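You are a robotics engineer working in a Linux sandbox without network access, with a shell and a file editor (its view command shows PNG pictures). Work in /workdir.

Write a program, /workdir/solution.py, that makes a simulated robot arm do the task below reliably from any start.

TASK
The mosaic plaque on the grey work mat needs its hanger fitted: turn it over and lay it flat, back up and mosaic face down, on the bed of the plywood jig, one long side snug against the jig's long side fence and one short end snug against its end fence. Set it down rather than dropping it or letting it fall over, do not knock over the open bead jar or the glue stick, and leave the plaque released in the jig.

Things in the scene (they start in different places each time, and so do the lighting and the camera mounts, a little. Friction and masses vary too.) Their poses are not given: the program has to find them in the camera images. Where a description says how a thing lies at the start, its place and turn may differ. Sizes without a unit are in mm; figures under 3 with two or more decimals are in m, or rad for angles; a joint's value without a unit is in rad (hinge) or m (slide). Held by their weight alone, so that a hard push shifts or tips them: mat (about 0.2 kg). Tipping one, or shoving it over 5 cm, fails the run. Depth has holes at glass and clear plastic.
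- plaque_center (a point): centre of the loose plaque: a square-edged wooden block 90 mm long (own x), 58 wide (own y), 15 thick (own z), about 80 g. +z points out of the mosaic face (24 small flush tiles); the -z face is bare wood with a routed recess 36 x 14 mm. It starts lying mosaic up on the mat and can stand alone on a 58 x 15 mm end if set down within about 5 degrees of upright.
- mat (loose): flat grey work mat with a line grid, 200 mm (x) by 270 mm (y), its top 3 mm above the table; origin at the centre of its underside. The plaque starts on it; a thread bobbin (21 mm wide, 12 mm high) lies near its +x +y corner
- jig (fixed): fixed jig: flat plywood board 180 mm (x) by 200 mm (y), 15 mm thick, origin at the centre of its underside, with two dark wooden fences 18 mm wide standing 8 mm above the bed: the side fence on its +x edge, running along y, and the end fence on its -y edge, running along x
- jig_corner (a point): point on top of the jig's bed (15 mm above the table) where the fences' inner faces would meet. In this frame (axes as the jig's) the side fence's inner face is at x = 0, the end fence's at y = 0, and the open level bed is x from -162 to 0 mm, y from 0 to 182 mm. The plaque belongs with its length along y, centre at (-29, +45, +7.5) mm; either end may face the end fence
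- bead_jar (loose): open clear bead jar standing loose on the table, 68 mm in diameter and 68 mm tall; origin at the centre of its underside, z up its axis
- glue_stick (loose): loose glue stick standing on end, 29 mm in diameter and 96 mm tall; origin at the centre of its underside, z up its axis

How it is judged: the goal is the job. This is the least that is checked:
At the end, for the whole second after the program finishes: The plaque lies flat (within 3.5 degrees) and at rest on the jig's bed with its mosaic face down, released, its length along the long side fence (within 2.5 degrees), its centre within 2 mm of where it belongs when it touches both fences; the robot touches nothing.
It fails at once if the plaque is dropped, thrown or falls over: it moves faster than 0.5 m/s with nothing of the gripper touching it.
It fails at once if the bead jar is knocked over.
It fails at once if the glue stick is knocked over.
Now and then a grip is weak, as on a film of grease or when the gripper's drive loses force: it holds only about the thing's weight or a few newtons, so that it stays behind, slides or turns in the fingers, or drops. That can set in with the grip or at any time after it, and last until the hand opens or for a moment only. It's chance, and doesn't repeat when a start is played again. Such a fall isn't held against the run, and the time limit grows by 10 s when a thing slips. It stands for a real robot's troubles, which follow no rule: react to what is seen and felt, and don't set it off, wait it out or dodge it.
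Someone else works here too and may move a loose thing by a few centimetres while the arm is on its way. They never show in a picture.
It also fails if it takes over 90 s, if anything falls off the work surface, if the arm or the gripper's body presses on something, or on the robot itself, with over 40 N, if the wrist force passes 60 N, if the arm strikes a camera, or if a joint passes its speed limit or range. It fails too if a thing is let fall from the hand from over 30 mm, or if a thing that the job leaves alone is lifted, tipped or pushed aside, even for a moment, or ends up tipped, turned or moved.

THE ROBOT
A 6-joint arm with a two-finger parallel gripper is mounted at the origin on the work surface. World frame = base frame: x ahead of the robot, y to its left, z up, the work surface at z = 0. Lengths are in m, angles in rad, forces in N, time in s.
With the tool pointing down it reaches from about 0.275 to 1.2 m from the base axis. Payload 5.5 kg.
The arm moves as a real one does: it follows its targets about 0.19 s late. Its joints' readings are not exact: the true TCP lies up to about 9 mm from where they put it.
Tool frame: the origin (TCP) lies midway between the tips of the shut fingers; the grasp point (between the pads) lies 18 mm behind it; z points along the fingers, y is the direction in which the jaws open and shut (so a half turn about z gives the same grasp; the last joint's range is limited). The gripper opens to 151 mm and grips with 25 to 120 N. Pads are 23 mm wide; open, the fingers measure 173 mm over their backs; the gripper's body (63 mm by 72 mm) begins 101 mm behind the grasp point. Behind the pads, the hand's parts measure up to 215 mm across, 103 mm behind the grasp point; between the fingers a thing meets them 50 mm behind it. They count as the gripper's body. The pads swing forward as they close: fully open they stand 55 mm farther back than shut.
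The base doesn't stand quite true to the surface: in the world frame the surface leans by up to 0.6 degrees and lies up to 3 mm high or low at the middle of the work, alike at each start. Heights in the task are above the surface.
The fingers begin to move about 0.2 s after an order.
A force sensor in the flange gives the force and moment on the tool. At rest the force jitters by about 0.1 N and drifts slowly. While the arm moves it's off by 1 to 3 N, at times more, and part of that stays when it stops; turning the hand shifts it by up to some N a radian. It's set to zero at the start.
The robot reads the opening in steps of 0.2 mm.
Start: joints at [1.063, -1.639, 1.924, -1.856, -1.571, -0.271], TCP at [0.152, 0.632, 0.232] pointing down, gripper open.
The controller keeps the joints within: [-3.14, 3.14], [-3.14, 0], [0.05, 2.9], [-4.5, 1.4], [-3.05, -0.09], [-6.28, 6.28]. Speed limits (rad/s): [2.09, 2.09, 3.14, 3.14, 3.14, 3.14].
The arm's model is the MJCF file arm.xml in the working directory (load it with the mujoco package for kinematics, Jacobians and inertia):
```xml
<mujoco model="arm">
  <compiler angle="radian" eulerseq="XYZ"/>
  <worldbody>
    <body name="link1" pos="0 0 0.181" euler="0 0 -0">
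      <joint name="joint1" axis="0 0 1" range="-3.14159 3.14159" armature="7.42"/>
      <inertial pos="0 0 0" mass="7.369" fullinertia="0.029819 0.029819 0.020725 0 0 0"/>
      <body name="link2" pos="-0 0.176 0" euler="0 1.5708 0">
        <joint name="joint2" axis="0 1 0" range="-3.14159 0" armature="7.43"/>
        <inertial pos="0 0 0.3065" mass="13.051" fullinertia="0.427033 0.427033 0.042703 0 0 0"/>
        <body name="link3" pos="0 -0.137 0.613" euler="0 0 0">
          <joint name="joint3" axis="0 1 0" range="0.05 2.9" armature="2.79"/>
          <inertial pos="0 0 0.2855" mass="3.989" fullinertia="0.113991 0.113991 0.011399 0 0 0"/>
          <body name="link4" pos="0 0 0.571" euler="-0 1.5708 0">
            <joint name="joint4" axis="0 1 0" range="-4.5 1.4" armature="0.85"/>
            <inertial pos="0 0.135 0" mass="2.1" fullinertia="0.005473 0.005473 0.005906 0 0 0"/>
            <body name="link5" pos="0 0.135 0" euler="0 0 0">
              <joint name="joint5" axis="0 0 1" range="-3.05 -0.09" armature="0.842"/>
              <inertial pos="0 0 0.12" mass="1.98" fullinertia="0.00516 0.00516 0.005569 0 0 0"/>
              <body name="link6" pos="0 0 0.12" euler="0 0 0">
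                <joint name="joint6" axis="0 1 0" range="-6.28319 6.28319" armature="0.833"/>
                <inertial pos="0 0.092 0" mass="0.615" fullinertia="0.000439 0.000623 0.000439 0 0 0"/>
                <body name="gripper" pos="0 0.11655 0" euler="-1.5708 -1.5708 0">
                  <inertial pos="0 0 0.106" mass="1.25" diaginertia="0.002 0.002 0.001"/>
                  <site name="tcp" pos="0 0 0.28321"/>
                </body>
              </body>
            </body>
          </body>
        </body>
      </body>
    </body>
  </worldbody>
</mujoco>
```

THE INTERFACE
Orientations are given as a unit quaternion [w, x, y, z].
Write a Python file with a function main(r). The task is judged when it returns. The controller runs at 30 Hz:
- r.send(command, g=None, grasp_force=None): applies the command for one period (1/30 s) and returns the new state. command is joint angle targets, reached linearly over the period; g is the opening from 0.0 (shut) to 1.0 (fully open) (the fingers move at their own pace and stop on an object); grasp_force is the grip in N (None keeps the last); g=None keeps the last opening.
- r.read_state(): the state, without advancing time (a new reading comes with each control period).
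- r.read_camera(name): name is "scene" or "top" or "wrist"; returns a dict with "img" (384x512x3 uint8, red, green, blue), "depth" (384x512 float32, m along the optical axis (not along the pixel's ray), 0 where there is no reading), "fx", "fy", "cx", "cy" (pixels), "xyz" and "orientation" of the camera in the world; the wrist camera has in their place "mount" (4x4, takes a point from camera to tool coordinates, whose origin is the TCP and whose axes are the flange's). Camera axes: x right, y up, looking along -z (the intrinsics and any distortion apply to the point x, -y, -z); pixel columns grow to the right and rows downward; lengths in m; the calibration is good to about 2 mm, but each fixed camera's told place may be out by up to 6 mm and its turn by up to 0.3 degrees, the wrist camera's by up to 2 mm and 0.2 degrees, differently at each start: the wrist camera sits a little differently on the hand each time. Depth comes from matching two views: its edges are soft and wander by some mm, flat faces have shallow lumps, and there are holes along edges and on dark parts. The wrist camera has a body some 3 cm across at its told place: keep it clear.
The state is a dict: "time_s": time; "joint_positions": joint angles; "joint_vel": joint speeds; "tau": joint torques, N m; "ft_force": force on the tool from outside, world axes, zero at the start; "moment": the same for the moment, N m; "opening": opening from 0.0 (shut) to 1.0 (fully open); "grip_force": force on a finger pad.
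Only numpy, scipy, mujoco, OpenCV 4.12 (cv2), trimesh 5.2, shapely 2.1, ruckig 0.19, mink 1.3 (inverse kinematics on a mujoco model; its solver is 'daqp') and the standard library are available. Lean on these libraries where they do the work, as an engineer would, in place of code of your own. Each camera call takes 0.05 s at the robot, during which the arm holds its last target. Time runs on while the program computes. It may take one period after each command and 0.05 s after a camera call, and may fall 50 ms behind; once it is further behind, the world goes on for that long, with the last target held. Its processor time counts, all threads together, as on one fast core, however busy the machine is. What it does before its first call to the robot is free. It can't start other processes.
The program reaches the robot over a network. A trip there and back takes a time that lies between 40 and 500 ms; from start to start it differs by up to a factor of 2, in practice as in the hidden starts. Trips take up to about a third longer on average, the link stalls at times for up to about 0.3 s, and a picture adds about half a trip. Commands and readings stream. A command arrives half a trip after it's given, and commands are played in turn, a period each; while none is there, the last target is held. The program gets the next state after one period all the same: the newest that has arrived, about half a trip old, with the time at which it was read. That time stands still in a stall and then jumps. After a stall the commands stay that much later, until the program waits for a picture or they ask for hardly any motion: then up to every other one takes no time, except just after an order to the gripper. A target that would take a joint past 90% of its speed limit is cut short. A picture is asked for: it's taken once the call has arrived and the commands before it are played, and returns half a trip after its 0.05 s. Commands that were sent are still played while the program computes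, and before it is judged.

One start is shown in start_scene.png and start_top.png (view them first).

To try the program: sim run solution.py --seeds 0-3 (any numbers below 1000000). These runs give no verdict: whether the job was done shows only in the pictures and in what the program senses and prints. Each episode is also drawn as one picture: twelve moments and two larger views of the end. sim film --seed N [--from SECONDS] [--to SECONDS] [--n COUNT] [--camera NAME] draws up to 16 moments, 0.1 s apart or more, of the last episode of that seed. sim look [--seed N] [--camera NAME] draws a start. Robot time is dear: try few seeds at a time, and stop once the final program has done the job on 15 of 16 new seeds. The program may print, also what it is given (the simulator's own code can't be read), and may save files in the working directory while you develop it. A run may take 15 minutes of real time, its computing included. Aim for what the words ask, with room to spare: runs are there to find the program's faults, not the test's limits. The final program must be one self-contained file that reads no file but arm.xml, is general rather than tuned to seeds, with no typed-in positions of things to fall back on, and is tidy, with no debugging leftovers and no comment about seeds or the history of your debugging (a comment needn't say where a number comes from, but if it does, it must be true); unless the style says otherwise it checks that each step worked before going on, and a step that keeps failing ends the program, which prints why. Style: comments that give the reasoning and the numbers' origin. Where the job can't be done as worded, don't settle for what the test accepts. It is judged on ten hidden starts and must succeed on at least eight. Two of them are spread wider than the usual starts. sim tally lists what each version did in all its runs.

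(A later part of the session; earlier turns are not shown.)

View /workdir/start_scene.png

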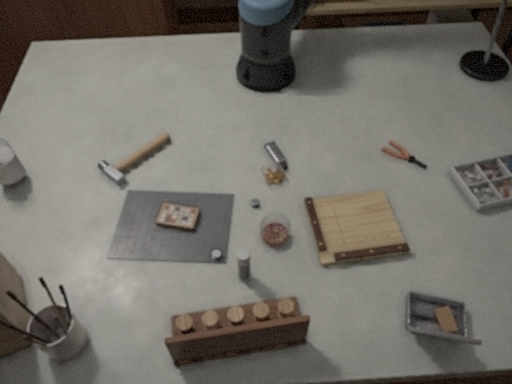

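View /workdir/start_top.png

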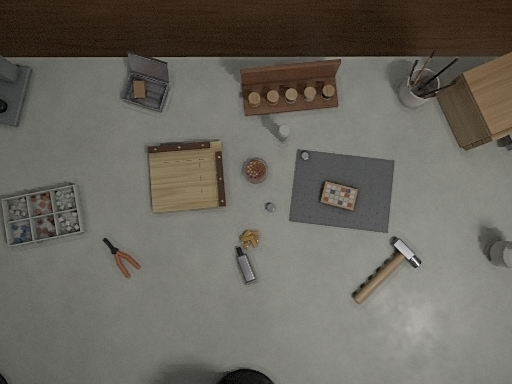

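```bash
cd /workdir; cat > solution.py <<'E'
"""Turn the mosaic plaque over and seat it in the corner of the jig.

A hand cannot reach under a flat block, so the half turn is made in two quarter turns:
  1. grip the plaque's sides with the hand leaning 45 degrees, swing the hand over to lean
     45 degrees the other way, and stand the plaque on the jig's bed (level, fixed, free);
  2. grip it again from its back, swing over again, and lay it face down near the corner;
  3. push it against each fence with the shut fingers until the fence is felt.
Each step starts from the plaque's pose as just seen, so after a slip, a drop or a
colleague's nudge the same loop carries on from wherever the plaque has got to.

The joint readings put the TCP up to 9 mm out, but they put the wrist camera out by nearly
the same. So the fixed cameras only say where to look and what to avoid; whatever is touched
is measured with the wrist camera from close by, with the hand already turned as it will be.
"""
import itertools
from collections import Counter, namedtuple

import cv2
import mujoco
import numpy as np
from scipy.optimize import least_squares
from scipy.spatial.transform import Rotation

cv2.setNumThreads(1)        # processor time counts for all threads together

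MM = 1e-3
DT = 1 / 30
X, Y, Z = np.eye(3)

# Sizes from the task. The jig's frame is jig_corner: bed at z = 0, fences at x > 0 and y < 0.
PLAQUE = np.array([45, 29, 7.5]) * MM       # half sizes; +z points out of the mosaic
SEAT = np.array([-29, 45, 7.5]) * MM
BED_HEIGHT, FENCE_HEIGHT = 15 * MM, 8 * MM
JAR_RADIUS, JAR_HEIGHT = 34 * MM, 68 * MM
# Boxes as (low corner, high corner). The wrist camera shows that the fences stop short of
# the corner.
BOARD = np.array([[-162, -18, -15], [18, 182, 0]]) * MM
FENCES = np.array([[[0, 12, -15], [18, 182, 8]], [[-162, -18, -15], [-12, 0, 8]]]) * MM

# The hand.
FULL_OPENING = 151 * MM
PAD_HALF_WIDTH = 11.5 * MM
FINGER_THICKNESS = 11 * MM  # (173 mm over the backs - 151 mm opening) / 2
LINK = 79.5 * MM            # a link this long draws the pads back the stated 55 mm when open
GRIP_FORCE = 50.0           # many times the plaque's 0.8 N, so that it does not pivot
JOINT_LOW = np.array([-3.14, -3.14, 0.05, -4.5, -3.05, -6.28])
JOINT_HIGH = np.array([3.14, 0, 2.9, 1.4, -0.09, 6.28])
JOINT_SPEED = np.array([2.09, 2.09, 3.14, 3.14, 3.14, 3.14])

PAD_GAP = 2.5 * MM          # the pads stop this short of the plaque's far face
MAX_LEAN = np.radians(58)   # beyond this the wrist camera comes down to the table's clutter
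STANDOFF = 45 * MM          # length of the straight way into and out of a grip
HOVER = 25 * MM             # above the fences even if the height is 9 mm out
RELEASE_GAP = 6 * MM        # each pad's distance from the plaque on letting go
MIN_ROOM = 8 * MM           # no plan comes closer than this to the things around
AMPLE_ROOM = 45 * MM        # enough even if the thing is then moved by a few centimetres
SEAT_TOLERANCE = 1.2 * MM   # inside the task's 2 mm by more than the camera's error
TRIES = 4                   # a step that has failed this often ends the program

Grip = namedtuple("Grip", "tool width gap cost")    # tool: its pose in the plaque's frame


class Failure(Exception):
    """The job cannot be finished; the message says why."""


# ---------------------------------------------------------------------------- geometry

def pose(rotation, position):
    T = np.eye(4)
    T[:3, :3], T[:3, 3] = rotation, position
    return T


def turn(vector):
    return Rotation.from_rotvec(vector).as_matrix()


def shifted(T, offset):
    return pose(T[:3, :3], T[:3, 3] + offset)


def inverse(T):
    return pose(T[:3, :3].T, -T[:3, :3].T @ T[:3, 3])


def apply(T, points):
    """Transform points by one pose, or by each of a stack of poses."""
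    return points @ np.swapaxes(T[..., :3, :3], -1, -2) + T[..., None, :3, 3]


def apart(A, B):
    """Distance and angle between two poses."""
    cosine = (np.trace(A[:3, :3].T @ B[:3, :3]) - 1) / 2
    return np.linalg.norm(A[:3, 3] - B[:3, 3]), np.arccos(np.clip(cosine, -1, 1))


def box_distance(points, low, high):
    """Signed distance to an axis-aligned box."""
    excess = np.maximum(low - points, points - high)
    return np.linalg.norm(np.maximum(excess, 0), axis=-1) + np.minimum(excess.max(-1), 0)


def plaque_distance(points):
    return box_distance(points, -PLAQUE, PLAQUE)


def jig_distance(points):
    return np.min([box_distance(points, *box) for box in (BOARD, *FENCES)], axis=0)


def over(points, box, margin):
    x, y = points[..., 0], points[..., 1]
    return ((x > box[0, 0] - margin) & (x < box[1, 0] + margin)
            & (y > box[0, 1] - margin) & (y < box[1, 1] + margin))


def segment_distance(points, a, b):
    along = np.clip((points - a) @ (b - a) / ((b - a) @ (b - a)), 0, 1)
    return np.linalg.norm(points - a - along[..., None] * (b - a), axis=-1)


def lattice(*axes):
    return np.array(list(itertools.product(*axes)), float)


def thin(points, count):
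    """At most `count` of the points, evenly spread through the list."""
    return points[np.linspace(0, len(points) - 1, min(count, len(points))).astype(int)]


def ease(t):
    """Minimum-jerk blend; it peaks at 1.875 in speed and 5.77 in acceleration."""
    t = np.clip(t, 0, 1)
    return t ** 3 * (10 - 15 * t + 6 * t * t)


def ease_time(distance, speed, acceleration=1.2):
    return max(1.875 * distance / speed, np.sqrt(5.77 * distance / acceleration), 3 * DT)


PLAQUE_POINTS = lattice(np.linspace(-1, 1, 5), np.linspace(-1, 1, 4), (-1, 1)) * PLAQUE


# ---------------------------------------------------------------------------- the hand's shape

def pad_setback(opening):
    return LINK - np.sqrt(LINK ** 2 - (opening / 2) ** 2)


def finger_bars(opening):
    """One finger as bars in the tool's y-z plane: (end, end, half thickness, half width in x).

    Pad, inner link and outer link; the links were measured in the wrist camera's depth.
    """
    tip = np.array([opening / 2, -pad_setback(opening)]) / MM
    bars = [(tip + (5.5, -5.5), tip + (5.5, -42), 5.5, 11.5),
            (tip + (13, -48), np.array([13, -127]), 7, 12.5),
            (tip + (24, -67), np.array([24, -146]), 10, 21)]
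    return [[part * MM for part in bar] for bar in bars]


def hand_points(opening, camera):
    """Points on the outside of the fingers, the body and the camera, in the tool frame."""
    points = []
    for a, b, thickness, width in finger_bars(opening):
        for (y, z), x, out, side in itertools.product(
                np.linspace(a, b, 4), (-width, width), (-thickness, thickness), (-1, 1)):
            points.append((x, side * (y + out), z + thickness))
    body = lattice((-36, 0, 36), (-36, 0, 36), (-119, -150, -180, -220, -280)) * MM
    housing = camera + lattice((-20, 20), (-20, 20), (-20, 20)) * MM
    return np.vstack([points, body, housing])


def on_fingers(points, opening, margin=3 * MM):
    """Which points, given in the tool frame, belong to the hand."""
    flat = np.stack([abs(points[:, 1]), points[:, 2]], -1)
    hit = (points[:, 2] < -115 * MM) & (abs(points[:, 0]) < 40 * MM) & (flat[:, 0] < 40 * MM)
    for a, b, thickness, width in finger_bars(opening):
        hit |= ((segment_distance(flat, a, b) < thickness + margin)
                & (abs(points[:, 0]) < width + margin))
    return hit


def mount_error(points, opening):
    """How far the wrist camera sees the hand from where it is, in the tool's x and y.

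    The outer links give it: their flat faces lie at a known x and mirror each other in y.
    """
    a, b, thickness, width = finger_bars(opening)[2]
    flat = np.stack([abs(points[:, 1]), points[:, 2]], -1)
    face = points[(segment_distance(flat, a, b) < 2 * thickness)
                  & (abs(points[:, 0] - width) < 4 * MM) & (abs(points[:, 2] + 0.105) < 0.02)]
    sides = [face[face[:, 1] > 0], face[face[:, 1] < 0]]
    if min(map(len, sides)) < 200:
        return np.zeros(3)
    slope = (a - b)[0] / (a - b)[1]
    middles = [np.percentile(side[:, 1] - sign * slope * side[:, 2], (5, 95)).mean()
               for side, sign in zip(sides, (1, -1))]
    return np.array([np.median(face[:, 0]) - width, np.mean(middles), 0])


# ---------------------------------------------------------------------------- the arm

class Arm:
    """Kinematics, and the motions that need no knowledge of the scene."""

    def __init__(self, robot):
        self.model = mujoco.MjModel.from_xml_path("arm.xml")
        self.data = mujoco.MjData(self.model)
        self.robot = robot
        self.state = robot.read_state()
        self.q = np.array(self.state["joint_positions"])      # the last target
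        self.home = self.q.copy()

    def fk(self, q):
        self.data.qpos[:] = q
        mujoco.mj_kinematics(self.model, self.data)
        return pose(self.data.site_xmat[0].reshape(3, 3), self.data.site_xpos[0])

    def ik(self, T, q):
        """Newton's method from q; None if it finds nothing well inside the joints' ranges."""
        jacobian, quat, error = np.zeros((6, 6)), np.zeros(4), np.zeros(6)
        for _ in range(25):
            now = self.fk(q)
            error[:3] = T[:3, 3] - now[:3, 3]
            mujoco.mju_mat2Quat(quat, (T[:3, :3] @ now[:3, :3].T).ravel())
            mujoco.mju_quat2Vel(error[3:], quat, 1)
            if abs(error).max() < 1e-5:
                return q if np.all((q > JOINT_LOW + 0.1) & (q < JOINT_HIGH - 0.1)) else None
            mujoco.mj_comPos(self.model, self.data)
            mujoco.mj_jacSite(self.model, self.data, jacobian[:3], jacobian[3:], 0)
            step = np.linalg.lstsq(jacobian, error, rcond=1e-4)[0]
            q = q + step / max(1, abs(step).max() / 0.5)
        return None

    def posture(self, T):
        """Joints for T with the elbow up, as at the start, and the least turn of the hand."""
        seed = self.home.copy()
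        wrist = T[:3, 3] - 0.4 * T[:3, 2]
        seed[0] = np.arctan2(wrist[1], wrist[0]) - 0.3
        seed[5] = seed[0] - np.arctan2(T[0, 1], -T[1, 1])
        seed[5] = (seed[5] + np.pi) % (2 * np.pi) - np.pi
        q = self.ik(T, seed)
        if q is not None:
            turns = [a for a in q[5] + 2 * np.pi * np.arange(-1, 2) if abs(a) < 5.8]
            q[5] = min(turns, key=lambda a: abs(a - self.q[5]))
        return q

    def capsules(self, q):
        """(end, end, radius) of base, upper arm, forearm, three wrist links and hand.

        The model has no shapes, so the radii are generous guesses for an arm of this size.
        """
        tool = self.fk(q)
        joint = self.data.xpos.copy()
        elbow = joint[2] + 0.613 * self.data.xmat[2].reshape(3, 3)[:, 2]
        return [(np.zeros(3), 0.27 * Z, 0.10), (joint[2], elbow, 0.08),
                (joint[3], joint[4], 0.06), (joint[4], joint[5], 0.06),
                (joint[5], joint[6], 0.06), (joint[6], joint[7], 0.06),
                (joint[7], tool[:3, 3], 0.05)]

    @property
    def target(self):
        return self.fk(self.q)

    @property
    def tool(self):
        return self.fk(self.state["joint_positions"])

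    @property
    def opening(self):
        return float(np.clip(self.state["opening"], 0, 1)) * FULL_OPENING

    def send(self, q, opening=None):
        self.q = q
        g = None if opening is None else opening / FULL_OPENING
        self.state = self.robot.send(q, g=g, grasp_force=GRIP_FORCE)

    def send_pose(self, T):
        q = self.ik(T, self.q)
        if q is None:
            raise Failure("a short straight move leaves the arm's reach")
        self.send(q)

    def wait(self, seconds, until=lambda: False):
        for _ in range(round(seconds / DT)):
            if until():
                return True
            self.send(self.q)
        return until()

    def settle(self):
        """Wait out the network and the arm's lag."""
        def arrived():
            distance, angle = apart(self.tool, self.target)
            return distance < 0.25 * MM and angle < 1e-3
        self.wait(1.5, arrived)

    def contact_sensor(self, newtons):
        """A test for whether the load on the fingers has changed by that much from now.

        Measured on a fence, a side load gives 0.38 N m per N with far less noise than the
        force reading has; that may be 3 N out in motion, so its threshold is set higher.
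        """
        force, moment = np.array(self.state["ft_force"]), np.array(self.state["moment"])
        return lambda: (np.linalg.norm(self.state["moment"] - moment) > 0.38 * newtons
                        or np.linalg.norm(self.state["ft_force"] - force) > newtons + 5)

    def line(self, goal, speed=0.15, guarded=False):
        """Move straight. A guarded move that bumps into something backs off and says False."""
        start = self.target
        distance, angle = apart(start, goal)
        spin = Rotation.from_matrix(goal[:3, :3] @ start[:3, :3].T).as_rotvec()
        count = int(np.ceil(max(ease_time(distance, speed), ease_time(angle, 1.0, 4.0)) / DT))
        bumped = self.contact_sensor(8)
        # A guarded move goes on watching until the lagging arm has arrived.
        for i in range(1, count + (45 if guarded else 0) + 1):
            s = ease(i / count)
            self.send_pose(pose(turn(spin * s) @ start[:3, :3],
                                start[:3, 3] + s * (goal[:3, 3] - start[:3, 3])))
            if guarded and bumped():
                self.send(np.array(self.state["joint_positions"]))
                self.line(start, speed)
                return False
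            if i >= count and apart(self.tool, goal)[0] < 0.25 * MM:
                break
        return True

    def feel(self, direction, reach, lead):
        """Creep along a direction until something is felt, then rest there without pressing.

        The target never gets more than `lead` ahead of the last position read, which bounds
        the force at stiffness times lead however late the readings are.
        """
        self.wait(0.1)
        start = self.target
        touched = self.contact_sensor(3)
        sent = 0.0
        for _ in range(round(12 / DT)):
            reached = (self.tool[:3, 3] - start[:3, 3]) @ direction
            if touched():
                self.send_pose(shifted(start, direction * (reached - 0.1 * MM)))
                return True
            if reached > reach:
                break
            sent = max(sent, min(sent + lead / 6, reached + lead))
            self.send_pose(shifted(start, direction * sent))
        return False

    def move_fingers(self, opening, speed=0.15):
        """Ramp the opening, as a slow pad does not knock a standing plaque, and wait."""
        now = self.opening
        for value in np.linspace(now, opening, int(abs(opening - now) / speed / DT) + 2)[1:]:
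            self.send(self.q, value)
        return self.wait(2.0, lambda: abs(self.opening - opening) < 1 * MM)

    def grip(self, width):
        """Close gently on something this wide; True if the fingers stop at that width."""
        for value in np.arange(self.opening, width - 4 * MM, -0.07 * DT):
            self.send(self.q, value)
        self.send(self.q, 0.0)
        self.wait(1.5, lambda: self.opening < width - 6 * MM
                  or self.state["grip_force"] > 0.7 * GRIP_FORCE)
        self.wait(0.15)
        return abs(self.opening - width) < 4 * MM


# ---------------------------------------------------------------------------- seeing

class View:
    """One picture as points in the world."""

    def __init__(self, shot, camera, noise):
        self.camera, self.noise = camera, noise
        self.depth = depth = shot["depth"]
        self.focal = np.array([shot["fx"], -shot["fy"]])
        self.centre = np.array([shot["cx"], shot["cy"]])
        rows, columns = np.indices(depth.shape, dtype=np.float32)
        rays = np.dstack([(columns - self.centre[0]) / self.focal[0],
                          (rows - self.centre[1]) / self.focal[1], -np.ones_like(depth)])
        self.points = apply(camera, (rays * depth[..., None]).reshape(-1, 3))
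        # Soft depth edges leave points in mid-air; they show as slopes of over 4 in 1.
        kernel = np.ones((3, 3), np.uint8)
        near, far = cv2.erode(depth, kernel), cv2.dilate(depth, kernel)
        self.good = ((near > 0) & (far - near < 8 * depth / shot["fx"])).ravel()
        # Red less blue, as a share of the brightness, tells wood from tiles in any light;
        # the median is the tint of the light on the grey table and mat.
        colour = cv2.blur(shot["img"], (3, 3)).astype(np.float32).reshape(-1, 3)
        self.warmth = (colour[:, 0] - colour[:, 2]) / (colour.sum(1) + 1)
        self.warmth -= np.percentile(self.warmth[::17], 35)

    def image(self, values):
        return values.reshape(self.depth.shape)

    def project(self, points):
        """Pixel index, depth, and whether it is in the picture, for each point."""
        local = apply(inverse(self.camera), points)
        depth = np.maximum(-local[:, 2], 1e-6)
        u, v = np.rint(local[:, :2] / depth[:, None] * self.focal + self.centre).T
        height, width = self.depth.shape
        inside = (u >= 0) & (u < width) & (v >= 0) & (v < height)
        return np.where(inside, v * width + u, 0).astype(int), depth, inside

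    def blobs(self, mask):
        """The pixel indices of each connected patch of the mask, specks left out."""
        mask = cv2.morphologyEx(self.image(mask).astype(np.uint8), cv2.MORPH_OPEN,
                                np.ones((2, 2), np.uint8))
        count, labels, stats, _ = cv2.connectedComponentsWithStats(mask)
        return [np.flatnonzero(labels.ravel() == i) for i in range(1, count)
                if stats[i, cv2.CC_STAT_AREA] > 60]


def fit(distance, points, T, scale):
    """Move a shape from pose T onto the points; those off by more than `scale` count little."""
    local = apply(inverse(T), points)

    def change(x):      # x in mm and in mm per 50 mm, so that all six weigh alike
        return pose(turn(x[3:] / 50), x[:3] * MM)

    def residuals(x):   # the slight pull towards T holds whatever the points leave open
        return np.concatenate([distance(apply(inverse(change(x - 100)), local)) / scale,
                               0.1 * (x - 100) * MM / scale])

    # Unknowns are offset by 100 so that the relative difference step is a steady 0.02 mm.
    found = least_squares(residuals, np.full(6, 100.0), loss="cauchy", diff_step=2e-4,
                          max_nfev=15, ftol=1e-4)
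    return T @ change(found.x - 100)


def rectangle(points):
    """Centre, long axis, length and width of the smallest rectangle round 2-D points."""
    centre, (a, b), degrees = cv2.minAreaRect((points / MM).astype(np.float32))
    angle = np.radians(degrees + (0 if a >= b else 90))
    return (np.array(centre) * MM, np.array([np.cos(angle), np.sin(angle)]),
            max(a, b) * MM, min(a, b) * MM)


def plaque_guesses(points, eye):
    """Poses of the plaque that might explain a patch of points seen from `eye`."""
    guesses = []
    # A broad face is in view, at any angle: the patch's main plane.
    face = points
    for _ in range(4):
        middle = face.mean(0)
        u, v, normal = np.linalg.svd(face - middle, full_matrices=False)[2]
        off = abs((points - middle) @ normal)
        face = points[off < max(np.percentile(off, 65), 2 * MM)]
    normal = normal * np.sign(normal @ (eye - middle))
    plane = np.array([u, v])
    centre, axis, length, width = rectangle((face - middle) @ plane.T)
    if 50 * MM < length < 125 * MM and 30 * MM < width < 85 * MM:
        for x in (axis @ plane, np.cross(normal, axis @ plane))[:1 if length > 75 * MM else 2]:
            guesses.append(pose(np.column_stack([x, np.cross(normal, x), normal]),
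                                middle + centre @ plane - PLAQUE[2] * normal))
    # It stands on an edge and is seen from above: the patch's top.
    top = np.percentile(points[:, 2], 97)
    centre, axis, length, width = rectangle(points[points[:, 2] > top - 10 * MM, :2])
    if 40 * MM < length < 105 * MM and width < 30 * MM:
        along = np.append(axis, 0)
        x, y, half = (Z, along, PLAQUE[0]) if length < 74 * MM else (along, Z, PLAQUE[1])
        guesses.append(pose(np.column_stack([x, y, np.cross(x, y)]), [*centre, top - half]))
    return guesses


def agreement(view, T):
    """How well a plaque at T explains the picture, from 0 to 1.

    Its faces must be seen where they should be, and there must be free space round the
    face that shows most, or any larger flat thing would do. Hidden parts say nothing.
    """
    eye = apply(inverse(T), view.camera[None, :3, 3])[0]
    square = lattice(np.linspace(-1, 1, 13), np.linspace(-1, 1, 13))
    border = square[abs(square).max(1) == 1]
    tolerance = 3 * view.noise

    def behind(axis, spots, margin):
        """For spots on a face: how far behind it the camera's reading lies."""
        half = np.delete(PLAQUE, axis) + margin
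        local = np.insert(spots * half, axis, np.sign(eye[axis]) * PLAQUE[axis], axis=1)
        pixel, _, inside = view.project(apply(T, local))
        seen = view.points[pixel[inside & (view.depth.ravel()[pixel] > 0)]]
        return PLAQUE[axis] - np.sign(eye[axis]) * apply(inverse(T), seen)[:, axis]

    shows = np.maximum(abs(eye) - PLAQUE, 0) / PLAQUE      # in proportion to apparent area
    shows /= shows.sum()
    right = wrong = 0.0
    for axis in range(3):
        gap = behind(axis, square, -3 * MM)
        right += shows[axis] * np.sum(abs(gap) < tolerance) / len(square)
        wrong += shows[axis] * np.sum(gap >= tolerance) / len(square)
    gap = behind(shows.argmax(), border, 3 * MM + 3 * view.noise)
    free = np.sum(gap > tolerance) / max(np.sum(gap > -tolerance), 1)
    return right / max(right + wrong, 0.4) * min(1, free / 0.85)


def facing(view, T, expected):
    """Turn a fitted pose so that +z is the mosaic: most tiles are pale, bare wood is warm."""
    sight = view.camera[:3, 3] - T[:3, 3]
    cosine = T[:3, 2] @ sight / np.linalg.norm(sight)
    spots = lattice(np.linspace(-36, 36, 19), np.linspace(-21, 21, 11), [7.5 * np.sign(cosine)])
    pixel, depth, inside = view.project(apply(T, spots * MM))
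    pixel = pixel[inside & (abs(view.depth.ravel()[pixel] - depth) < 8 * MM)]
    if abs(cosine) > 0.25 and len(pixel) > 50:
        keep = (np.mean(view.warmth[pixel] < 0.045) > 0.4) == (cosine > 0)
    else:
        keep = expected is None or T[:3, 2] @ expected[:3, 2] > 0
    options = [T @ np.diag(signs) for signs in (
        ((1, 1, 1, 1), (-1, -1, 1, 1)) if keep else ((1, -1, -1, 1), (-1, 1, -1, 1)))]
    # Either end may be +x; keeping to the expected one keeps the plans comparable.
    return options[0] if expected is None else min(options, key=lambda A: apart(A, expected)[1])


class Scene:
    """The table's plane, the jig's pose and a height map of everything to be left alone."""

    CELL = 5 * MM
    CORNER = np.array([0.0, -0.9])      # the map covers what the fixed cameras see
    SHAPE = (220, 360)
    RADII = np.array([5, 10, 20, 30, 45]) * MM

    def __init__(self):
        self.plane = None               # z = plane . (x, y, 1)
        self.jig = None
        self.things = np.zeros(self.SHAPE, np.float32)
        self.grown = []                 # the map widened by each of RADII
        self.cells = np.indices(self.SHAPE).reshape(2, -1).T * self.CELL + self.CORNER

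    def table(self, points):
        return points[..., :2] @ self.plane[:2] + self.plane[2]

    def height(self, points):
        return points[..., 2] - self.table(points)

    def above_floor(self, points, margin):
        """Height over the table, bed or fence below, the latter two widened by `margin`."""
        local = apply(inverse(self.jig), points)
        fence = over(local, FENCES[0], margin) | over(local, FENCES[1], margin)
        return np.where(over(local, BOARD, margin), local[..., 2] - FENCE_HEIGHT * fence,
                        self.height(points))

    def cell(self, points):
        index = np.rint((points[..., :2] - self.CORNER) / self.CELL).astype(int)
        return (np.clip(index[..., 0], 0, self.SHAPE[0] - 1),
                np.clip(index[..., 1], 0, self.SHAPE[1] - 1))

    def room(self, points):
        """How far the points keep from the mapped things, sideways or above, up to 45 mm."""
        cell, height = self.cell(points), self.height(points)
        each = [np.minimum(radius, height - grown[cell])
                for radius, grown in zip(self.RADII, self.grown)]
        return np.max(each, axis=0).min(-1)

    def level(self, view, slope=False):
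        """Set the table's height, and if asked its slope, as this view has it."""
        points = thin(view.points[view.good], 6000)
        if slope:
            self.plane = np.zeros(3)
            for band in (25, 10, 5, 4):
                flat = points[abs(self.height(points)) < band * MM]
                self.plane = np.linalg.lstsq(np.c_[flat[:, :2], np.ones(len(flat))],
                                             flat[:, 2], rcond=None)[0]
            return
        for band in (14, 5):
            off = self.above_floor(points, 0)
            off = off[abs(off) < band * MM]
            if len(off) > 100:
                self.plane[2] += np.median(off)
                self.jig[2, 3] += np.median(off)

    def find_jig(self, view):
        """The jig is the broad, low, wooden patch; its fences tell which way it faces."""
        height = self.height(view.points)
        low = view.image((height > 8 * MM) & (height < 32 * MM) & (view.depth.ravel() > 0))
        low = cv2.medianBlur(low.astype(np.uint8), 5)
        # A disc of some 55 mm cuts off a tool's handle that happens to lie against it.
        disc = cv2.getStructuringElement(cv2.MORPH_ELLIPSE, (21, 21))
        best = None
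        for blob in view.blobs(cv2.morphologyEx(low, cv2.MORPH_OPEN, disc)):
            points = view.points[blob[view.good[blob]]]
            centre, axis, length, width = rectangle(points[:, :2])
            if max(abs(length - 0.2), abs(width - 0.18)) > 0.04:
                continue
            for quarter in range(4):
                R = turn(Z * (np.arctan2(axis[1], axis[0]) + quarter * np.pi / 2))
                corner = np.append(centre, 0) - R @ BOARD.mean(0)
                corner[2] = self.table(corner) + BED_HEIGHT
                T = fit(jig_distance, thin(points, 700), pose(R, corner), 3 * MM)
                local = apply(inverse(T), points)
                rise = min(np.mean(local[over(local, box, -3 * MM), 2].tolist() or [0])
                           for box in FENCES)
                score = rise - jig_distance(local).clip(0).mean()
                score += 0.1 * np.median(view.warmth[blob])
                if best is None or score > best[0]:
                    best = score, T
        if best is None:
            raise Failure("the jig is not to be seen")
        self.jig = best[1]

    def refit_jig(self, view, plaque):
        """Measure the jig again in a wrist view, if enough of it shows."""
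        points = view.points[view.good]
        local = apply(inverse(self.jig), points)
        keep = over(local, BOARD, 25 * MM) & (local[:, 2] < 14 * MM) & (local[:, 2] > -20 * MM)
        points, local = points[keep], local[keep]
        if np.sum(over(local, BOARD, 0)) < 6000:
            return
        # Slide the outline first: the fit below only pulls in from a few millimetres.
        sample = thin(local, 1200)
        slides = lattice(np.arange(-21, 22, 3), np.arange(-21, 22, 3), [0]) * MM
        moved = sample - slides[:, None]
        model = (FENCE_HEIGHT * (over(moved, FENCES[0], 0) | over(moved, FENCES[1], 0))
                 - BED_HEIGHT * ~over(moved, BOARD, 0))
        misfit = np.minimum(abs(moved[..., 2] - model), 6 * MM).mean(1)
        slide = slides[np.argmin(misfit + 1e-3 * np.linalg.norm(slides, axis=1))]
        T = shifted(self.jig, self.jig[:3, :3] @ slide)
        if plaque is not None:
            points = points[plaque_distance(apply(inverse(plaque), points)) > 3 * MM]
        for scale in (2 * MM, 0.5 * MM):
            local = apply(inverse(T), points)
            near = (abs(jig_distance(local)) < 3 * scale + 2 * MM) & (local[:, 2] > -9 * MM)
            # The middle of the bed says nothing about x and y, so it gets fewer points.
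            middle = over(local, np.array([[-0.162, 0], [0, 0.182]]), -6 * MM)
            T = fit(jig_distance, np.vstack([thin(points[near & middle], 400),
                                             thin(points[near & ~middle], 1800)]), T, scale)
        self.jig = T

    def find_plaque(self, view, expected, usable=None):
        """The plaque's pose in this view, or None."""
        margin = 3 * view.noise
        raised = view.good & (self.above_floor(view.points, margin) > 5.5 * MM + view.noise)
        if usable is not None:
            raised &= usable
        candidates = view.points[raised]

        def guesses():
            if expected is not None:
                yield expected
            masks = [raised]
            if self.grown:      # if it has fallen against something, cut that away
                masks.append(raised & (self.height(view.points)
                                       > self.grown[0][self.cell(view.points)] + 4 * MM))
            for mask in masks:
                for blob in view.blobs(mask):
                    points = thin(view.points[blob], 1500)
                    if 40 * MM < np.ptp(points, axis=0).max() < 130 * MM and (
                            np.mean(view.warmth[blob] > 0.045) > 0.1):
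                        yield from plaque_guesses(points, view.camera[:3, 3])

        best, best_score = None, 0.8
        for T in guesses():
            for reach, scale in ((10 * MM, 3 * view.noise), (4 * view.noise, view.noise)):
                near = candidates[abs(plaque_distance(apply(inverse(T), candidates))) < reach]
                if len(near) < 60:
                    break
                T = fit(plaque_distance, thin(near, 1500), T, scale)
            else:
                score = agreement(view, T)
                if score > best_score:
                    best, best_score = T, score
            if best_score > 0.95:
                break
        return None if best is None else facing(view, best, expected)

    def add_things(self, view, plaque, lowest):
        """Enter what stands higher than `lowest`, but for the jig and the plaque.

        Nothing is ever taken off the map: a thing that was moved is avoided in both places.
        """
        height = self.height(view.points)
        mask = view.good & (height > lowest)
        mask = cv2.erode(view.image(mask).astype(np.uint8), np.ones((2, 2), np.uint8)).ravel()
        points, height = view.points[mask > 0], height[mask > 0]
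        slack = 5 * MM + 8 * view.noise
        other = ~(over(apply(inverse(self.jig), points), BOARD, slack) & (height < 32 * MM))
        other &= plaque_distance(apply(inverse(plaque), points)) > 1.5 * slack
        np.maximum.at(self.things, self.cell(points[other]), height[other].astype(np.float32))

        # The jar gives no depth: it is wherever a circle of its size falls on holes.
        wall = np.c_[self.cells, self.table(self.cells) + 0.75 * JAR_HEIGHT]
        pixel, _, inside = view.project(wall)
        holes = (inside & (view.depth.ravel()[pixel] == 0)).reshape(self.SHAPE)
        ring = np.zeros((13, 13), np.float32)
        cv2.circle(ring, (6, 6), int(JAR_RADIUS / self.CELL), 1)
        jar = cv2.filter2D(holes.astype(np.float32), -1, ring / ring.sum()) > 0.7
        self.things = np.maximum(self.things, JAR_HEIGHT * self.widen(jar, JAR_RADIUS))
        self.regrow()

    def widen(self, values, radius):
        size = 2 * round(radius / self.CELL) + 1
        return cv2.dilate(values.astype(np.float32),
                          cv2.getStructuringElement(cv2.MORPH_ELLIPSE, (size, size)))

    def regrow(self):
        things = np.where(self.things > 0, self.things, -1.0)   # bare table is no obstacle
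        self.grown = [self.widen(things, radius) for radius in self.RADII]


# ---------------------------------------------------------------------------- the job

def grips(plaque):
    """The grips from which the plaque, resting as it does, can be brought a step further."""
    up = plaque[2, :3]
    mosaic_up, mosaic_down = up[2] > 0.7, up[2] < -0.7
    side = Z if mosaic_up else -Z               # the face that the hand comes from
    leans = (0, 25, 45) if mosaic_down else (45, 38, 52)
    for across, sign, degrees, camera, gap in itertools.product(
            (1, 0), (1, -1), leans, (1, -1), (15 * MM, 7 * MM)):
        lean = np.radians(degrees)
        towards = sign * np.eye(3)[1 - across]
        z = -side * np.cos(lean) - towards * np.sin(lean)
        x = camera * (side * np.sin(lean) - towards * np.cos(lean))
        if -z @ up < np.cos(MAX_LEAN) or abs(up[across]) > 0.5:
            continue
        # The pads' leading corners stop short of the far face, so that it can be laid on
        # that face, and in line with the centre, so that the weight has little leverage.
        tip = (side * (PAD_GAP + PAD_HALF_WIDTH * np.sin(lean) - PLAQUE[2])
               - towards * PAD_HALF_WIDTH * np.sin(2 * lean) / np.sqrt(2))
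        width = 2 * PLAQUE[across]
        tool = pose(np.column_stack([x, np.cross(z, x), z]), tip + z * pad_setback(width))
        # Costs are in metres of room given up. Best is the camera facing the broad face
        # and a wide gap; a grip on the ends must lean towards or away from the base to
        # reach the seat, where the arm or the rack is often in the way.
        cost = (0.3 * abs(degrees - leans[0]) + 20 * (camera < 0) + 15 * (across == 0)
                + 15 * (gap < 10 * MM)) * MM
        yield Grip(tool, width, gap, cost)


def backed(tool):
    return shifted(tool, -STANDOFF * tool[:3, 2])


class Job:
    def __init__(self, robot):
        self.robot = robot
        self.arm = Arm(robot)
        self.scene = Scene()
        self.plaque = None          # its pose when it was last seen or put down
        self.held = None            # the tool's pose in the plaque's frame while it is held
        self.camera = None          # the wrist camera's place on the hand
        self.mount_fix = None
        self.failures = Counter()

    def note(self, text):
        print(f"{self.arm.state['time_s']:5.1f} s  {text}")

    def failed(self, why):
        self.note(why)
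        self.failures[why] += 1
        if self.failures[why] >= TRIES:
            raise Failure(f"{why}, {TRIES} times")
        return False

    # ------------------------------------------------------------------------ looking

    def picture(self, name):
        shot = self.robot.read_camera(name)
        self.arm.state = self.robot.read_state()
        return shot

    def fixed_view(self, name):
        """A fixed camera's view with the arm blanked out; its depth scatters by 2 mm."""
        shot = self.picture(name)
        w, x, y, z = shot["orientation"]
        view = View(shot, pose(Rotation.from_quat([x, y, z, w]).as_matrix(), shot["xyz"]), 2 * MM)
        high = np.flatnonzero(view.good & (view.points[:, 2] > 35 * MM))
        arm = np.zeros(len(view.good), np.uint8)
        capsules = self.arm.capsules(self.arm.state["joint_positions"])
        for (a, b, radius), margin in zip(capsules, [0.06] * 6 + [0.08]):
            arm[high[segment_distance(view.points[high], a, b) < radius + margin]] = 1
        view.good &= cv2.dilate(view.image(arm), np.ones((9, 9), np.uint8)).ravel() == 0
        return view

    def wrist_view(self):
        """The wrist camera's view with the fingers blanked out; its depth is good to 0.6 mm."""
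        self.arm.settle()
        shot = self.picture("wrist")
        tool, opening = self.arm.tool, self.arm.opening
        if self.mount_fix is None:
            view = View(shot, shot["mount"], 0.6 * MM)
            self.mount_fix = -mount_error(view.points[view.good], opening)
        view = View(shot, tool @ shifted(shot["mount"], self.mount_fix), 0.6 * MM)
        close = np.flatnonzero(view.good & (view.depth.ravel() < 0.27))
        view.good[close] = ~on_fingers(apply(inverse(tool), view.points[close]), opening)
        return view

    def look(self):
        """Measure the table, the jig and the plaque from the wrist; True if the plaque shows."""
        view, scene = self.wrist_view(), self.scene
        expected = self.plaque if self.held is None else self.arm.tool @ inverse(self.held)
        scene.level(view)
        scene.refit_jig(view, expected)
        found = scene.find_plaque(view, expected)
        if found is None:
            return False
        self.plaque = found
        scene.add_things(view, found, 9 * MM)
        return True

    def watch_things(self):
        """Look for a jar or glue stick that has been moved; the arm seldom hides this view."""
        view, scene = self.fixed_view("scene"), self.scene
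        plane = scene.plane
        scene.level(view, slope=True)
        # Leave out the plaque's surroundings: this camera and the arm may disagree by 20 mm.
        view.good &= np.linalg.norm(view.points - self.plaque[:3, 3], axis=1) > 80 * MM
        scene.add_things(view, self.plaque, 40 * MM)
        scene.plane = plane

    def survey(self):
        view, scene = self.fixed_view("top"), self.scene
        self.camera = self.picture("wrist")["mount"][:3, 3]
        scene.level(view, slope=True)
        scene.find_jig(view)
        self.plaque = scene.find_plaque(view, None)
        if self.plaque is None:
            raise Failure("the plaque is not to be seen")
        scene.add_things(view, self.plaque, 11 * MM)

    def search(self):
        """Find a plaque that is not where it was thought to be."""
        self.held = None
        arm, scene = self.arm, self.scene
        # Straight up and clear of it even if it stands, as it may be anywhere below.
        arm.line(shifted(arm.target, Z * max(0.13 - scene.height(arm.target[:3, 3]), 0)))
        if self.look():
            return
        for parked in (False, True):
            if parked:
                self.travel(arm.fk(arm.home), FULL_OPENING / 2)
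                arm.settle()
            for name in ("top", "scene"):
                view = self.fixed_view(name)
                scene.level(view)
                found = scene.find_plaque(view, None)
                if found is not None:
                    self.plaque = found
                    return
        raise Failure("the plaque is lost from sight")

    # ------------------------------------------------------------------------ planning

    def arm_is_free(self, q):
        """Whether the wrist and hand keep clear of the arm's own links and of tall things."""
        if q is None:
            return False
        capsules = self.arm.capsules(q)
        wrist = np.array([capsule[0] for capsule in capsules[3:]])
        hand = apply(self.arm.fk(q), np.array([self.camera, 0 * Z, -0.12 * Z, -0.22 * Z]))
        for points, links in ((wrist, capsules[:2]), (hand, capsules[:3])):
            if any(segment_distance(points, a, b).min() < r + 0.06 for a, b, r in links):
                return False
        shell = wrist[:, None] + 0.05 * lattice((-1, 1), (-1, 1), [-1.2])
        return self.scene.room(shell.reshape(-1, 3)) > 20 * MM

    def reachable(self, tool):
        return self.arm_is_free(self.arm.posture(tool))

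    def margins(self, tools, openings):
        """Room from the things, and height over table and jig, at each of the tool poses."""
        hand = np.vstack([hand_points(opening, self.camera) for opening in openings])
        points = apply(np.array(tools), hand)
        return self.scene.room(points), self.scene.above_floor(points, 4 * MM).min(-1)

    def choose(self, options):
        """The first of the best-scored (score, tool poses, choice) that the arm can reach."""
        for score, tools, choice in sorted(options, key=lambda option: -option[0]):
            if all(self.reachable(tool) for tool in tools):
                return score, choice
        return None, None

    def plan_lay(self, held, width):
        """(score, pose) for laying the plaque face down, as near its seat as the fingers allow."""
        places = []
        for sign, back, along in itertools.product((1, -1), (7, 24, 45, 70), (7, 24, 50)):
            R = np.column_stack([sign * Y, sign * X, -Z])
            places.append((self.scene.jig @ pose(R, SEAT + np.array([-back, along, 0]) * MM),
                           0.15 * (back + along) * MM))
        return self.choose(self.score_places(places, held, width))

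    def plan_stand(self, held, width):
        """(score, pose) for standing the plaque on the bed with room for the next grip."""
        lean = held[:3, 2]
        axis = np.argmin(abs(held[:2, 1]))          # the one that the pads do not press on
        up = -np.sign(lean[axis]) * np.eye(3)[axis]
        upright = np.array([Z, np.cross(up, Z), up])
        regrip = min(grips(pose(upright, 0 * Z)), key=lambda grip: grip.cost)
        places = []
        for angle, spot in itertools.product(np.radians(np.arange(0, 360, 15)),
                                             lattice((-105, -65), (65, 95, 125))):
            place = self.scene.jig @ pose(turn(Z * angle) @ upright,
                                          [*spot * MM, PLAQUE[axis]])
            places.append((place, 0.1 * np.linalg.norm(spot - (-75, 85)) * MM))
        return self.choose(self.score_places(places, held, width, regrip))

    def plan_rest(self, held, width):
        """(score, pose) for laying it mosaic up on the bed, to start afresh."""
        places = [(self.scene.jig @ pose(turn(Z * angle), [-85 * MM, 95 * MM, PLAQUE[2]]), 0)
                  for angle in np.radians(np.arange(0, 360, 15))]
        return self.choose(self.score_places(places, held, width))

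    def score_places(self, places, held, width, regrip=None):
        places = [(P, cost) for P, cost in places if -(P @ held)[2, 2] > np.cos(MAX_LEAN)]
        if not places:
            return []
        tools = [[P @ held] + ([P @ regrip.tool] if regrip else []) for P, _ in places]
        room, floor = self.margins([t[0] for t in tools], (width, width + 2 * RELEASE_GAP))
        if regrip:
            room = np.minimum(room, self.margins([t[1] for t in tools],
                                                 [regrip.width + 2 * regrip.gap])[0])
        now = self.arm.target
        # After a slip a pad may stick out past the plaque and land first: that is costly
        # but allowed, as the plaque then has only those few millimetres to settle.
        return [(room[i] - cost + 10 * min(floor[i], 0) - 3 * MM * apart(tools[i][0], now)[1],
                 tools[i], P)
                for i, (P, cost) in enumerate(places) if room[i] > MIN_ROOM and floor[i] > -12 * MM]

    def plan_place(self):
        """Where to put the held plaque: the furthest step that this grip allows."""
        for plan in (self.plan_lay, self.plan_stand, self.plan_rest):
            place = plan(self.held, self.arm.opening)[1]
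            if place is not None:
                return place
        raise Failure("there is no room to put the plaque down as it is held")

    def plan_grip(self):
        options, onward = [], {}
        mosaic_up = self.plaque[2, 2] > 0.7
        for grip in grips(self.plaque):
            tool = self.plaque @ grip.tool
            room, floor = self.margins([tool, backed(tool)],
                                       (grip.width, grip.width + 2 * grip.gap))
            if room.min() > MIN_ROOM and floor.min() > -2 * MM:
                cost = grip.cost + 3 * MM * apart(tool, self.arm.target)[1]
                options.append((room.min() - cost, [tool, backed(tool)], grip))
        # A grip that is to lay the plaque down is only as good as the room it leaves there.
        # That can only lower its score, so the search ends when no better one is left.
        best, best_score = None, -np.inf
        for score, tools, grip in sorted(options, key=lambda option: -option[0]):
            if score <= best_score:
                break
            if not all(self.reachable(tool) for tool in tools):
                continue
            if not mosaic_up:
                key = grip.tool.tobytes()
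                if key not in onward:
                    onward[key] = self.plan_lay(grip.tool, grip.width)[0]
                score += -1 if onward[key] is None else min(onward[key] - 30 * MM, 0)
            if score > best_score:
                best, best_score = grip, score
        if best is None:
            raise Failure("there is no room for the hand to grip the plaque")
        return best

    # ------------------------------------------------------------------------ moving

    def route(self, q_goal, rise, bulge):
        """Duration and pose function of a way that goes up, across and down, overlapping.

        The hand turns as it would if the joints went straight, so they never wind up.
        """
        arm = self.arm
        q_start, start, goal = arm.q, arm.target[:3, 3], arm.fk(q_goal)[:3, 3]
        top = max(start[2], goal[2]) + rise
        across = (goal - start) * (1, 1, 0)
        sideways = np.cross(Z, across) / max(np.linalg.norm(across), 1 * MM) * bulge
        # Slower with the plaque, so that one that slips out is not flung.
        speed = 0.6 if self.held is None else 0.4
        up, down = ease_time(top - start[2], speed), ease_time(top - goal[2], speed)
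        middle = max(ease_time(np.linalg.norm(across) + abs(bulge), speed),
                     *(ease_time(angle, 0.65 * limit, 6.0)
                       for angle, limit in zip(abs(q_goal - q_start), JOINT_SPEED)))
        leave = 0.3 * up
        descend = max(leave + middle - 0.7 * down, 0.5 * up)

        def at(t):
            s = ease((t - leave) / middle)
            q = q_start + s * (q_goal - q_start)
            z = (top - start[2]) * ease(t / up) - (top - goal[2]) * ease((t - descend) / down)
            return pose(arm.fk(q)[:3, :3],
                        start + s * across + 4 * s * (1 - s) * sideways + z * Z), q
        return max(descend + down, leave + middle, up), at

    def travel(self, goal, opening=None):
        """Go to a pose by the lowest way with room to spare; False if the plaque drops."""
        arm, scene = self.arm, self.scene
        q_goal = arm.posture(goal)
        if q_goal is None:
            raise Failure("a pose is out of the arm's reach")
        shape = [hand_points(w, self.camera) for w in (arm.opening, opening) if w is not None]
        if self.held is not None:
            shape.append(apply(inverse(self.held), PLAQUE_POINTS))
        shape = np.vstack(shape)
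        far = apart(goal, arm.target)[0] > 0.15
        # Going round is preferred to going over, so that a drop is short and misses the jar.
        ways = sorted(itertools.product((0, 0.025, 0.05, 0.09, 0.14, 0.2),
                                        (0, 0.06, -0.06, 0.12, -0.12) if far else [0]),
                      key=lambda way: 3 * way[0] + abs(way[1]))
        best, best_margin = None, -np.inf
        for way in ways:
            duration, at = self.route(q_goal, *way)
            samples = [at(t) for t in np.linspace(0, duration, 30)]
            points = apply(np.array([T for T, _ in samples]), shape)
            # Wanted: 35 mm from things, 15 mm from the floor and from a resting plaque,
            # or as much as the two ends of the way have.
            gaps = [(scene.room(points), 35 * MM),
                    (scene.above_floor(points, 10 * MM).min(-1), 15 * MM)]
            if self.held is None:
                gaps.append((plaque_distance(apply(inverse(self.plaque), points)).min(-1), 15 * MM))
            margin = min(gap.min() - min(wanted, gap[0], gap[-1]) for gap, wanted in gaps)
            if margin > best_margin and all(self.arm_is_free(arm.ik(T, q))
                                            for T, q in samples[4:-2:3]):
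                best, best_margin = (duration, at), margin
                if margin > -2 * MM:
                    break
        if best_margin < -15 * MM:
            raise Failure("there is no free way for the hand")
        duration, at = best
        count = int(np.ceil(duration / DT))
        path = [arm.q]
        for t in np.linspace(0, duration, count + 1)[1:]:
            path.append(arm.ik(at(t)[0], path[-1]))
            if path[-1] is None:
                raise Failure("the way leaves the arm's reach")
        # Stretch the time if the way asks for more than 75% of a joint's speed limit.
        stretch = max(1, np.max(abs(np.diff(path, axis=0)) / JOINT_SPEED) / DT / 0.75)
        ticks = np.linspace(0, count, int(np.ceil(count * stretch)) + 1)[1:]
        for q in np.column_stack([np.interp(ticks, range(count + 1), j) for j in np.transpose(path)]):
            arm.send(q, opening)
            if self.dropped():
                return False
        return True

    def dropped(self):
        """The fingers shut when the plaque leaves them: it is 15 mm at its thinnest."""
        return self.held is not None and self.arm.opening < 10 * MM

    # ------------------------------------------------------------------------ the steps

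    def pick(self):
        """Grip the resting plaque; True if the fingers have closed on it."""
        arm = self.arm
        grip = self.plan_grip()
        for _ in range(TRIES):
            self.travel(backed(self.plaque @ grip.tool), grip.width + 2 * grip.gap)
            if not self.look():
                self.failed("the plaque is not where it was expected")
                self.search()
                return False
            self.watch_things()
            grip = self.plan_grip()
            distance, angle = apart(backed(self.plaque @ grip.tool), arm.target)
            if distance < 20 * MM and angle < np.radians(10):
                break
        else:
            return self.failed("the plaque does not stay put")
        arm.move_fingers(grip.width + 2 * grip.gap)
        start = backed(self.plaque @ grip.tool)
        arm.line(start)
        if not arm.line(self.plaque @ grip.tool, 0.08, guarded=True):
            return self.failed("the fingers bumped on the way in")
        # A last look, as it may have been moved meanwhile and a pad could knock it over.
        seen = self.look()
        distance, angle = apart(self.plaque @ grip.tool, arm.target)
        if not seen or distance > 5 * MM or angle > np.radians(5):
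            arm.line(start)
            return self.failed("the plaque is not between the fingers")
        arm.line(self.plaque @ grip.tool, 0.03)
        if not arm.grip(grip.width):
            arm.move_fingers(grip.width + 2 * grip.gap)
            arm.line(start)
            return self.failed("the fingers did not close on the plaque")
        self.held = grip.tool
        return True

    def look_in_hand(self):
        """Measure how the plaque sits in the fingers; False if they have lost it."""
        if self.look():
            if np.linalg.norm(self.plaque[:3, 3] - self.arm.tool[:3, 3]) > 65 * MM:
                return False
            self.held = inverse(self.plaque) @ self.arm.tool
        return not self.dropped()

    def put(self):
        """Carry the held plaque to the bed and set it down; True if it was let go there."""
        arm, scene = self.arm, self.scene
        arm.line(shifted(arm.target, HOVER * Z))
        place = self.plan_place()
        for attempt in range(TRIES):
            if not (self.travel(shifted(place @ self.held, HOVER * Z)) and self.look_in_hand()):
                break
            self.watch_things()
            place = self.plan_place()
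            distance, angle = apart(shifted(place, HOVER * Z), self.plaque)
            last = attempt == TRIES - 1
            if (distance > 30 * MM or angle > np.radians(8)) and not last:
                self.note("the plaque has moved in the fingers, or a better place has shown")
                continue
            # Down to 3 mm above where the plaque, or a pad that sticks out, should land.
            tool = place @ self.held
            lowest = min(self.margins([tool], [arm.opening])[1][0], 0)
            arm.line(shifted(tool, (HOVER - 10 * MM) * Z))
            landed = (arm.line(shifted(tool, (3 * MM - lowest) * Z), 0.04, guarded=True)
                      and arm.feel(-Z, 10 * MM, lead=1 * MM))
            if not self.look_in_hand():
                break
            # It stands alone within 5 degrees of upright; let go only well inside that.
            up = self.plaque[:3, :3].T @ scene.jig[:3, 2]
            tilt = np.degrees(np.arccos(min(abs(up).max(), 1)))
            gap = scene.above_floor(apply(self.plaque, PLAQUE_POINTS), 0).min()
            if tilt < 3 and gap < (2 * MM - lowest if landed else 1 * MM):
                self.note(f"set down, {tilt:.1f} degrees from true and {gap / MM:.1f} mm up")
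                arm.move_fingers(arm.opening + 2 * RELEASE_GAP, 0.04)
                self.held = None
                arm.line(backed(arm.target))
                return True
            self.failed("the plaque did not come to rest squarely")
            arm.line(shifted(arm.target, HOVER * Z))
            place = self.plan_place()
        else:
            raise Failure("the plaque could not be set down")
        self.failed("the plaque slipped out of the fingers")
        self.search()
        return False

    def seat_error(self):
        """The plaque's offset from its seat, its turn from the fence and its tilt (face down)."""
        local = inverse(self.scene.jig) @ self.plaque
        skew = (np.arctan2(-local[0, 0], local[1, 0]) + np.pi / 2) % np.pi - np.pi / 2
        return local[:3, 3] - SEAT, np.degrees(skew), np.degrees(np.arccos(min(-local[2, 2], 1)))

    def can_be_pushed(self):
        offset, skew, tilt = self.seat_error()
        return (tilt < 4 and abs(skew) < 15 and abs(offset[2]) < 5 * MM
                and -85 * MM < offset[0] < 6 * MM and -6 * MM < offset[1] < 70 * MM)

    def pusher(self, position):
        """The upright hand at a place in the jig's frame, its camera towards the side fence."""
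        return self.scene.jig @ pose(np.column_stack([X, -Y, -Z]), position)

    def push(self, axis):
        """Push the plaque along the jig's x or y until the fence is felt."""
        arm, jig = self.arm, self.scene.jig
        direction = (X, -Y)[axis]
        local = inverse(jig) @ self.plaque
        extent = abs(direction @ local[:3, :3]) @ PLAQUE
        finger = (PAD_HALF_WIDTH, FINGER_THICKNESS)[axis]
        # In line with the centre, so that it does not turn; the tips clear the bed by 5 mm.
        start = np.append(local[:2, 3], 5 * MM) - direction * (extent + finger + 6 * MM)
        end = start.copy()
        end[axis] = 2 * SEAT[axis] - direction[axis] * finger
        self.travel(self.pusher(start + 25 * MM * Z), 0.0)
        arm.wait(1.5, lambda: arm.opening < 1 * MM)
        done = (arm.line(self.pusher(start), 0.08, guarded=True)
                and arm.line(self.pusher(end - 3 * MM * direction), 0.04, guarded=True)
                # Sideways the arm gives about 7 N/mm, so 2 mm of lead is some 15 N at most.
                and arm.feel(jig[:3, :3] @ direction, 8 * MM, lead=2 * MM))
        back = shifted(arm.target, -5 * MM * jig[:3, :3] @ direction)
        arm.line(back)
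        arm.line(shifted(back, 25 * MM * Z))
        if done:
            local[axis, 3] = SEAT[axis]
            self.plaque = jig @ local
        return done

    def inspect(self):
        """Look at the plaque on the bed from above its free long side."""
        centre = (inverse(self.scene.jig) @ self.plaque)[:3, 3]
        self.travel(self.pusher(centre + np.array([-47, 0, 30]) * MM), 0.0)
        if self.look():
            return True
        self.failed("the plaque is not where it was expected")
        self.search()
        return False

    def seat(self):
        """Push the face-down plaque into the corner; True once it is seen to lie there."""
        if not (self.inspect() and self.can_be_pushed()):
            return False
        # The long fence first, as it squares the plaque best.
        felt = self.push(0) and self.push(1)
        if not self.inspect():
            return False
        offset, skew, tilt = self.seat_error()
        self.note(f"off its seat by {offset[0] / MM:.1f} and {offset[1] / MM:.1f} mm, "
                  f"turned {skew:.1f} and tilted {tilt:.1f} degrees")
        if not felt:
            return self.failed("a fence was not felt where it should be")
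        if np.linalg.norm(offset[:2]) > SEAT_TOLERANCE or abs(skew) > 1.2 or tilt > 2:
            return self.failed("the plaque is not snug in the corner")
        return True

    def run(self):
        self.survey()
        for _ in range(20):
            if self.can_be_pushed():
                if self.seat():
                    return
            elif self.pick():
                self.put()
        raise Failure("the plaque is no nearer its seat after 20 steps")


def main(r):
    job = Job(r)
    try:
        job.run()
        job.note("done: the plaque lies face down against both fences")
    except Failure as failure:
        job.note(f"giving up: {failure}")
E
cat > dev/off1.py <<'E'
import sys,pickle,glob,time;sys.path.insert(0,'.')
from solution import *
import solution as S
np.set_printoptions(precision=1,suppress=True,linewidth=200)
class Fake:
    def __init__(s,o): s.o=o
    def read_state(s): return s.o['s']
    def read_camera(s,n): return s.o[n]
    def send(s,*a,**k): return s.o['s']
def draw(im,view,T,lo,hi,col,k=1):
    C=lattice(*zip(lo,hi));L=apply(inverse(view.camera),apply(T,C));uv=(L[:,:2]/-L[:,2:]*view.focal+view.centre+.5)*k-.5
    for i in range(8):
        for j in range(i):
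            if bin(i^j).count('1')==1: cv2.line(im,tuple((uv[i]*16).astype(int)),tuple((uv[j]*16).astype(int)),col,1,cv2.LINE_AA,4)
def overlay(shot,view,job,k=1,P=True):
    im=cv2.resize(shot['img'][...,::-1].copy(),None,fx=k,fy=k,interpolation=cv2.INTER_CUBIC)
    if P: draw(im,view,job.plaque,-PLAQUE,PLAQUE,(0,255,0),k)
    for b in (BOARD,*FENCES):
        if apply(inverse(view.camera),apply(job.scene.jig,b))[:,2].max()<-.05: draw(im,view,job.scene.jig,*b,(255,255,0),k)
    return im
if __name__=='__main__':
  ims=[]
  for f in sorted(glob.glob('dev/snap*')):
    o=pickle.load(open(f,'rb'));j=Job(Fake(o));t=time.time();j.survey();t1=time.time();j.watch_things();t2=time.time()
    g=j.plan_grip();t3=time.time();sc,P=j.plan_stand(g.tool,g.width);t4=time.time();p0=j.plaque;j.plaque=P;g2=j.plan_grip();t5=time.time();sl,Pl=j.plan_lay(g2.tool,g2.width);j.plaque=p0
    j.wrist_view()
    print(p0[:3,3]/MM,p0[2,2].round(3),j.scene.jig[:3,3]/MM,np.array([t1-t,t2-t1,t3-t2,t4-t3,t5-t4])*1e3,'fix',j.mount_fix/MM,'cost',np.array([g.cost,sc,g2.cost,sl])/MM,[(T[:2,2]*10).round() for T in (p0@g.tool,P@g.tool,Pl@g2.tool)])
    v=j.fixed_view('top');im=overlay(o['top'],v,j)
    m=cv2.applyColorMap(np.clip(j.scene.things/.12*255,0,255).astype('u1'),cv2.COLORMAP_TURBO)[::-1,::-1]
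    ims.append(np.hstack([im[:300],cv2.resize(m,(490,300))]))
  cv2.imwrite('m.png',np.vstack([np.hstack(ims[i:i+2]) for i in range(0,12,2)]))
E
OMP_NUM_THREADS=1 python dev/off1.py
```

```text
[ 552.  -263.4    8.6] 1.0 [477.1 208.3  12.4] [652.3  91.   74.2  27.2  33.1] fix [-0.2  1.2 -0. ] cost [ 0.  41.2  0.  38. ] [array([3., 6.]), array([-2., -7.]), array([1., 7.])]
[538.4 238.7  10.6] 0.999 [ 490.  -226.2   11.3] [550.9 170.1 147.7  30.9  26. ] fix [ 0.8  1.9 -0. ] cost [ 0.  38.7  0.  37.9] [array([-1.,  7.]), array([ 2., -7.]), array([0., 7.])]
[ 611.7 -209.    11. ] 0.999 [564.2 210.3  15.3] [455.   76.   76.7  30.6  26.9] fix [-0.3  0.7 -0. ] cost [ 0.  41.2  0.  37.9] [array([-0.,  7.]), array([-2., -7.]), array([-0.,  7.])]
[609.1 217.5  10.7] 1.0 [ 538.  -341.1   16.8] [321.6  85.   83.5  36.9  25.5] fix [ 1.5  0.1 -0. ] cost [ 0.  40.7  0.  37.8] [array([4., 6.]), array([ 3., -7.]), array([-1.,  7.])]
[ 473.4 -281.7    2.6] 1.0 [576.1 188.    8.5] [393.8 135.   75.6  33.1  31.4] fix [-1.3  0.1 -0. ] cost [ 0.  41.2  0.  37.7] [array([1., 7.]), array([-2., -7.]), array([-1.,  7.])]
[601.7 153.9  15.1] 1.0 [ 568.1 -212.    18.1] [413.4  88.9  76.9  34.3  28.3] fix [ 0.2 -0.1 -0. ] cost [ 0.  41.1  0.  37.6] [array([-3., -6.]), array([-4., -6.]), array([-2.,  7.])]
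[ 610.2 -174.8   15.9] 0.999 [589.  140.2  20.2] [484.2  83.8  75.   33.   29.3] fix [ 1.5  0.3 -0. ] cost [ 0.  41.2  0.  38. ] [array([1., 7.]), array([-1., -7.]), array([2., 7.])]
[534.8 143.6   5.4] 0.998 [ 506.3 -388.3    7.3] [334.   83.3  83.3  32.3  26.1] fix [-0.9  0.8 -0. ] cost [ 0.  41.3  0.  37.9] [array([1., 7.]), array([-2., -7.]), array([0., 7.])]
[ 573.2 -257.5   16.2] 0.999 [641.7 102.5  19.9] [542.7  81.8  77.8  31.5  26.9] fix [-0.2  0.5 -0. ] cost [ 0.  41.3  0.  31.5] [array([1., 7.]), array([-2., -7.]), array([ 0., -7.])]
[ 472.4 -295.6   12.5] 1.0 [500.8 212.4  17.7] [437.   90.   78.   29.4  29. ] fix [ 0.7  1.2 -0. ] cost [ 0.  41.2  0.  37.9] [array([2., 7.]), array([-2., -7.]), array([1., 7.])]
[ 522.  -293.1   10.7] 0.999 [687.7 175.   17. ] [524.   90.8  75.9  29.8  27.1] fix [ 1.  2. -0.] cost [ 0.  40.6  0.  37.7] [array([2., 7.]), array([-5., -4.]), array([-1.,  7.])]
[614.3 251.9  11.3] 0.999 [ 629.4 -312.1   18. ] [415.7  85.2  86.8  35.2  29.7] fix [-0.1 -0.  -0. ] cost [ 0.  41.2  0.  37.7] [array([1., 7.]), array([-2., -7.]), array([-1.,  7.])]
```

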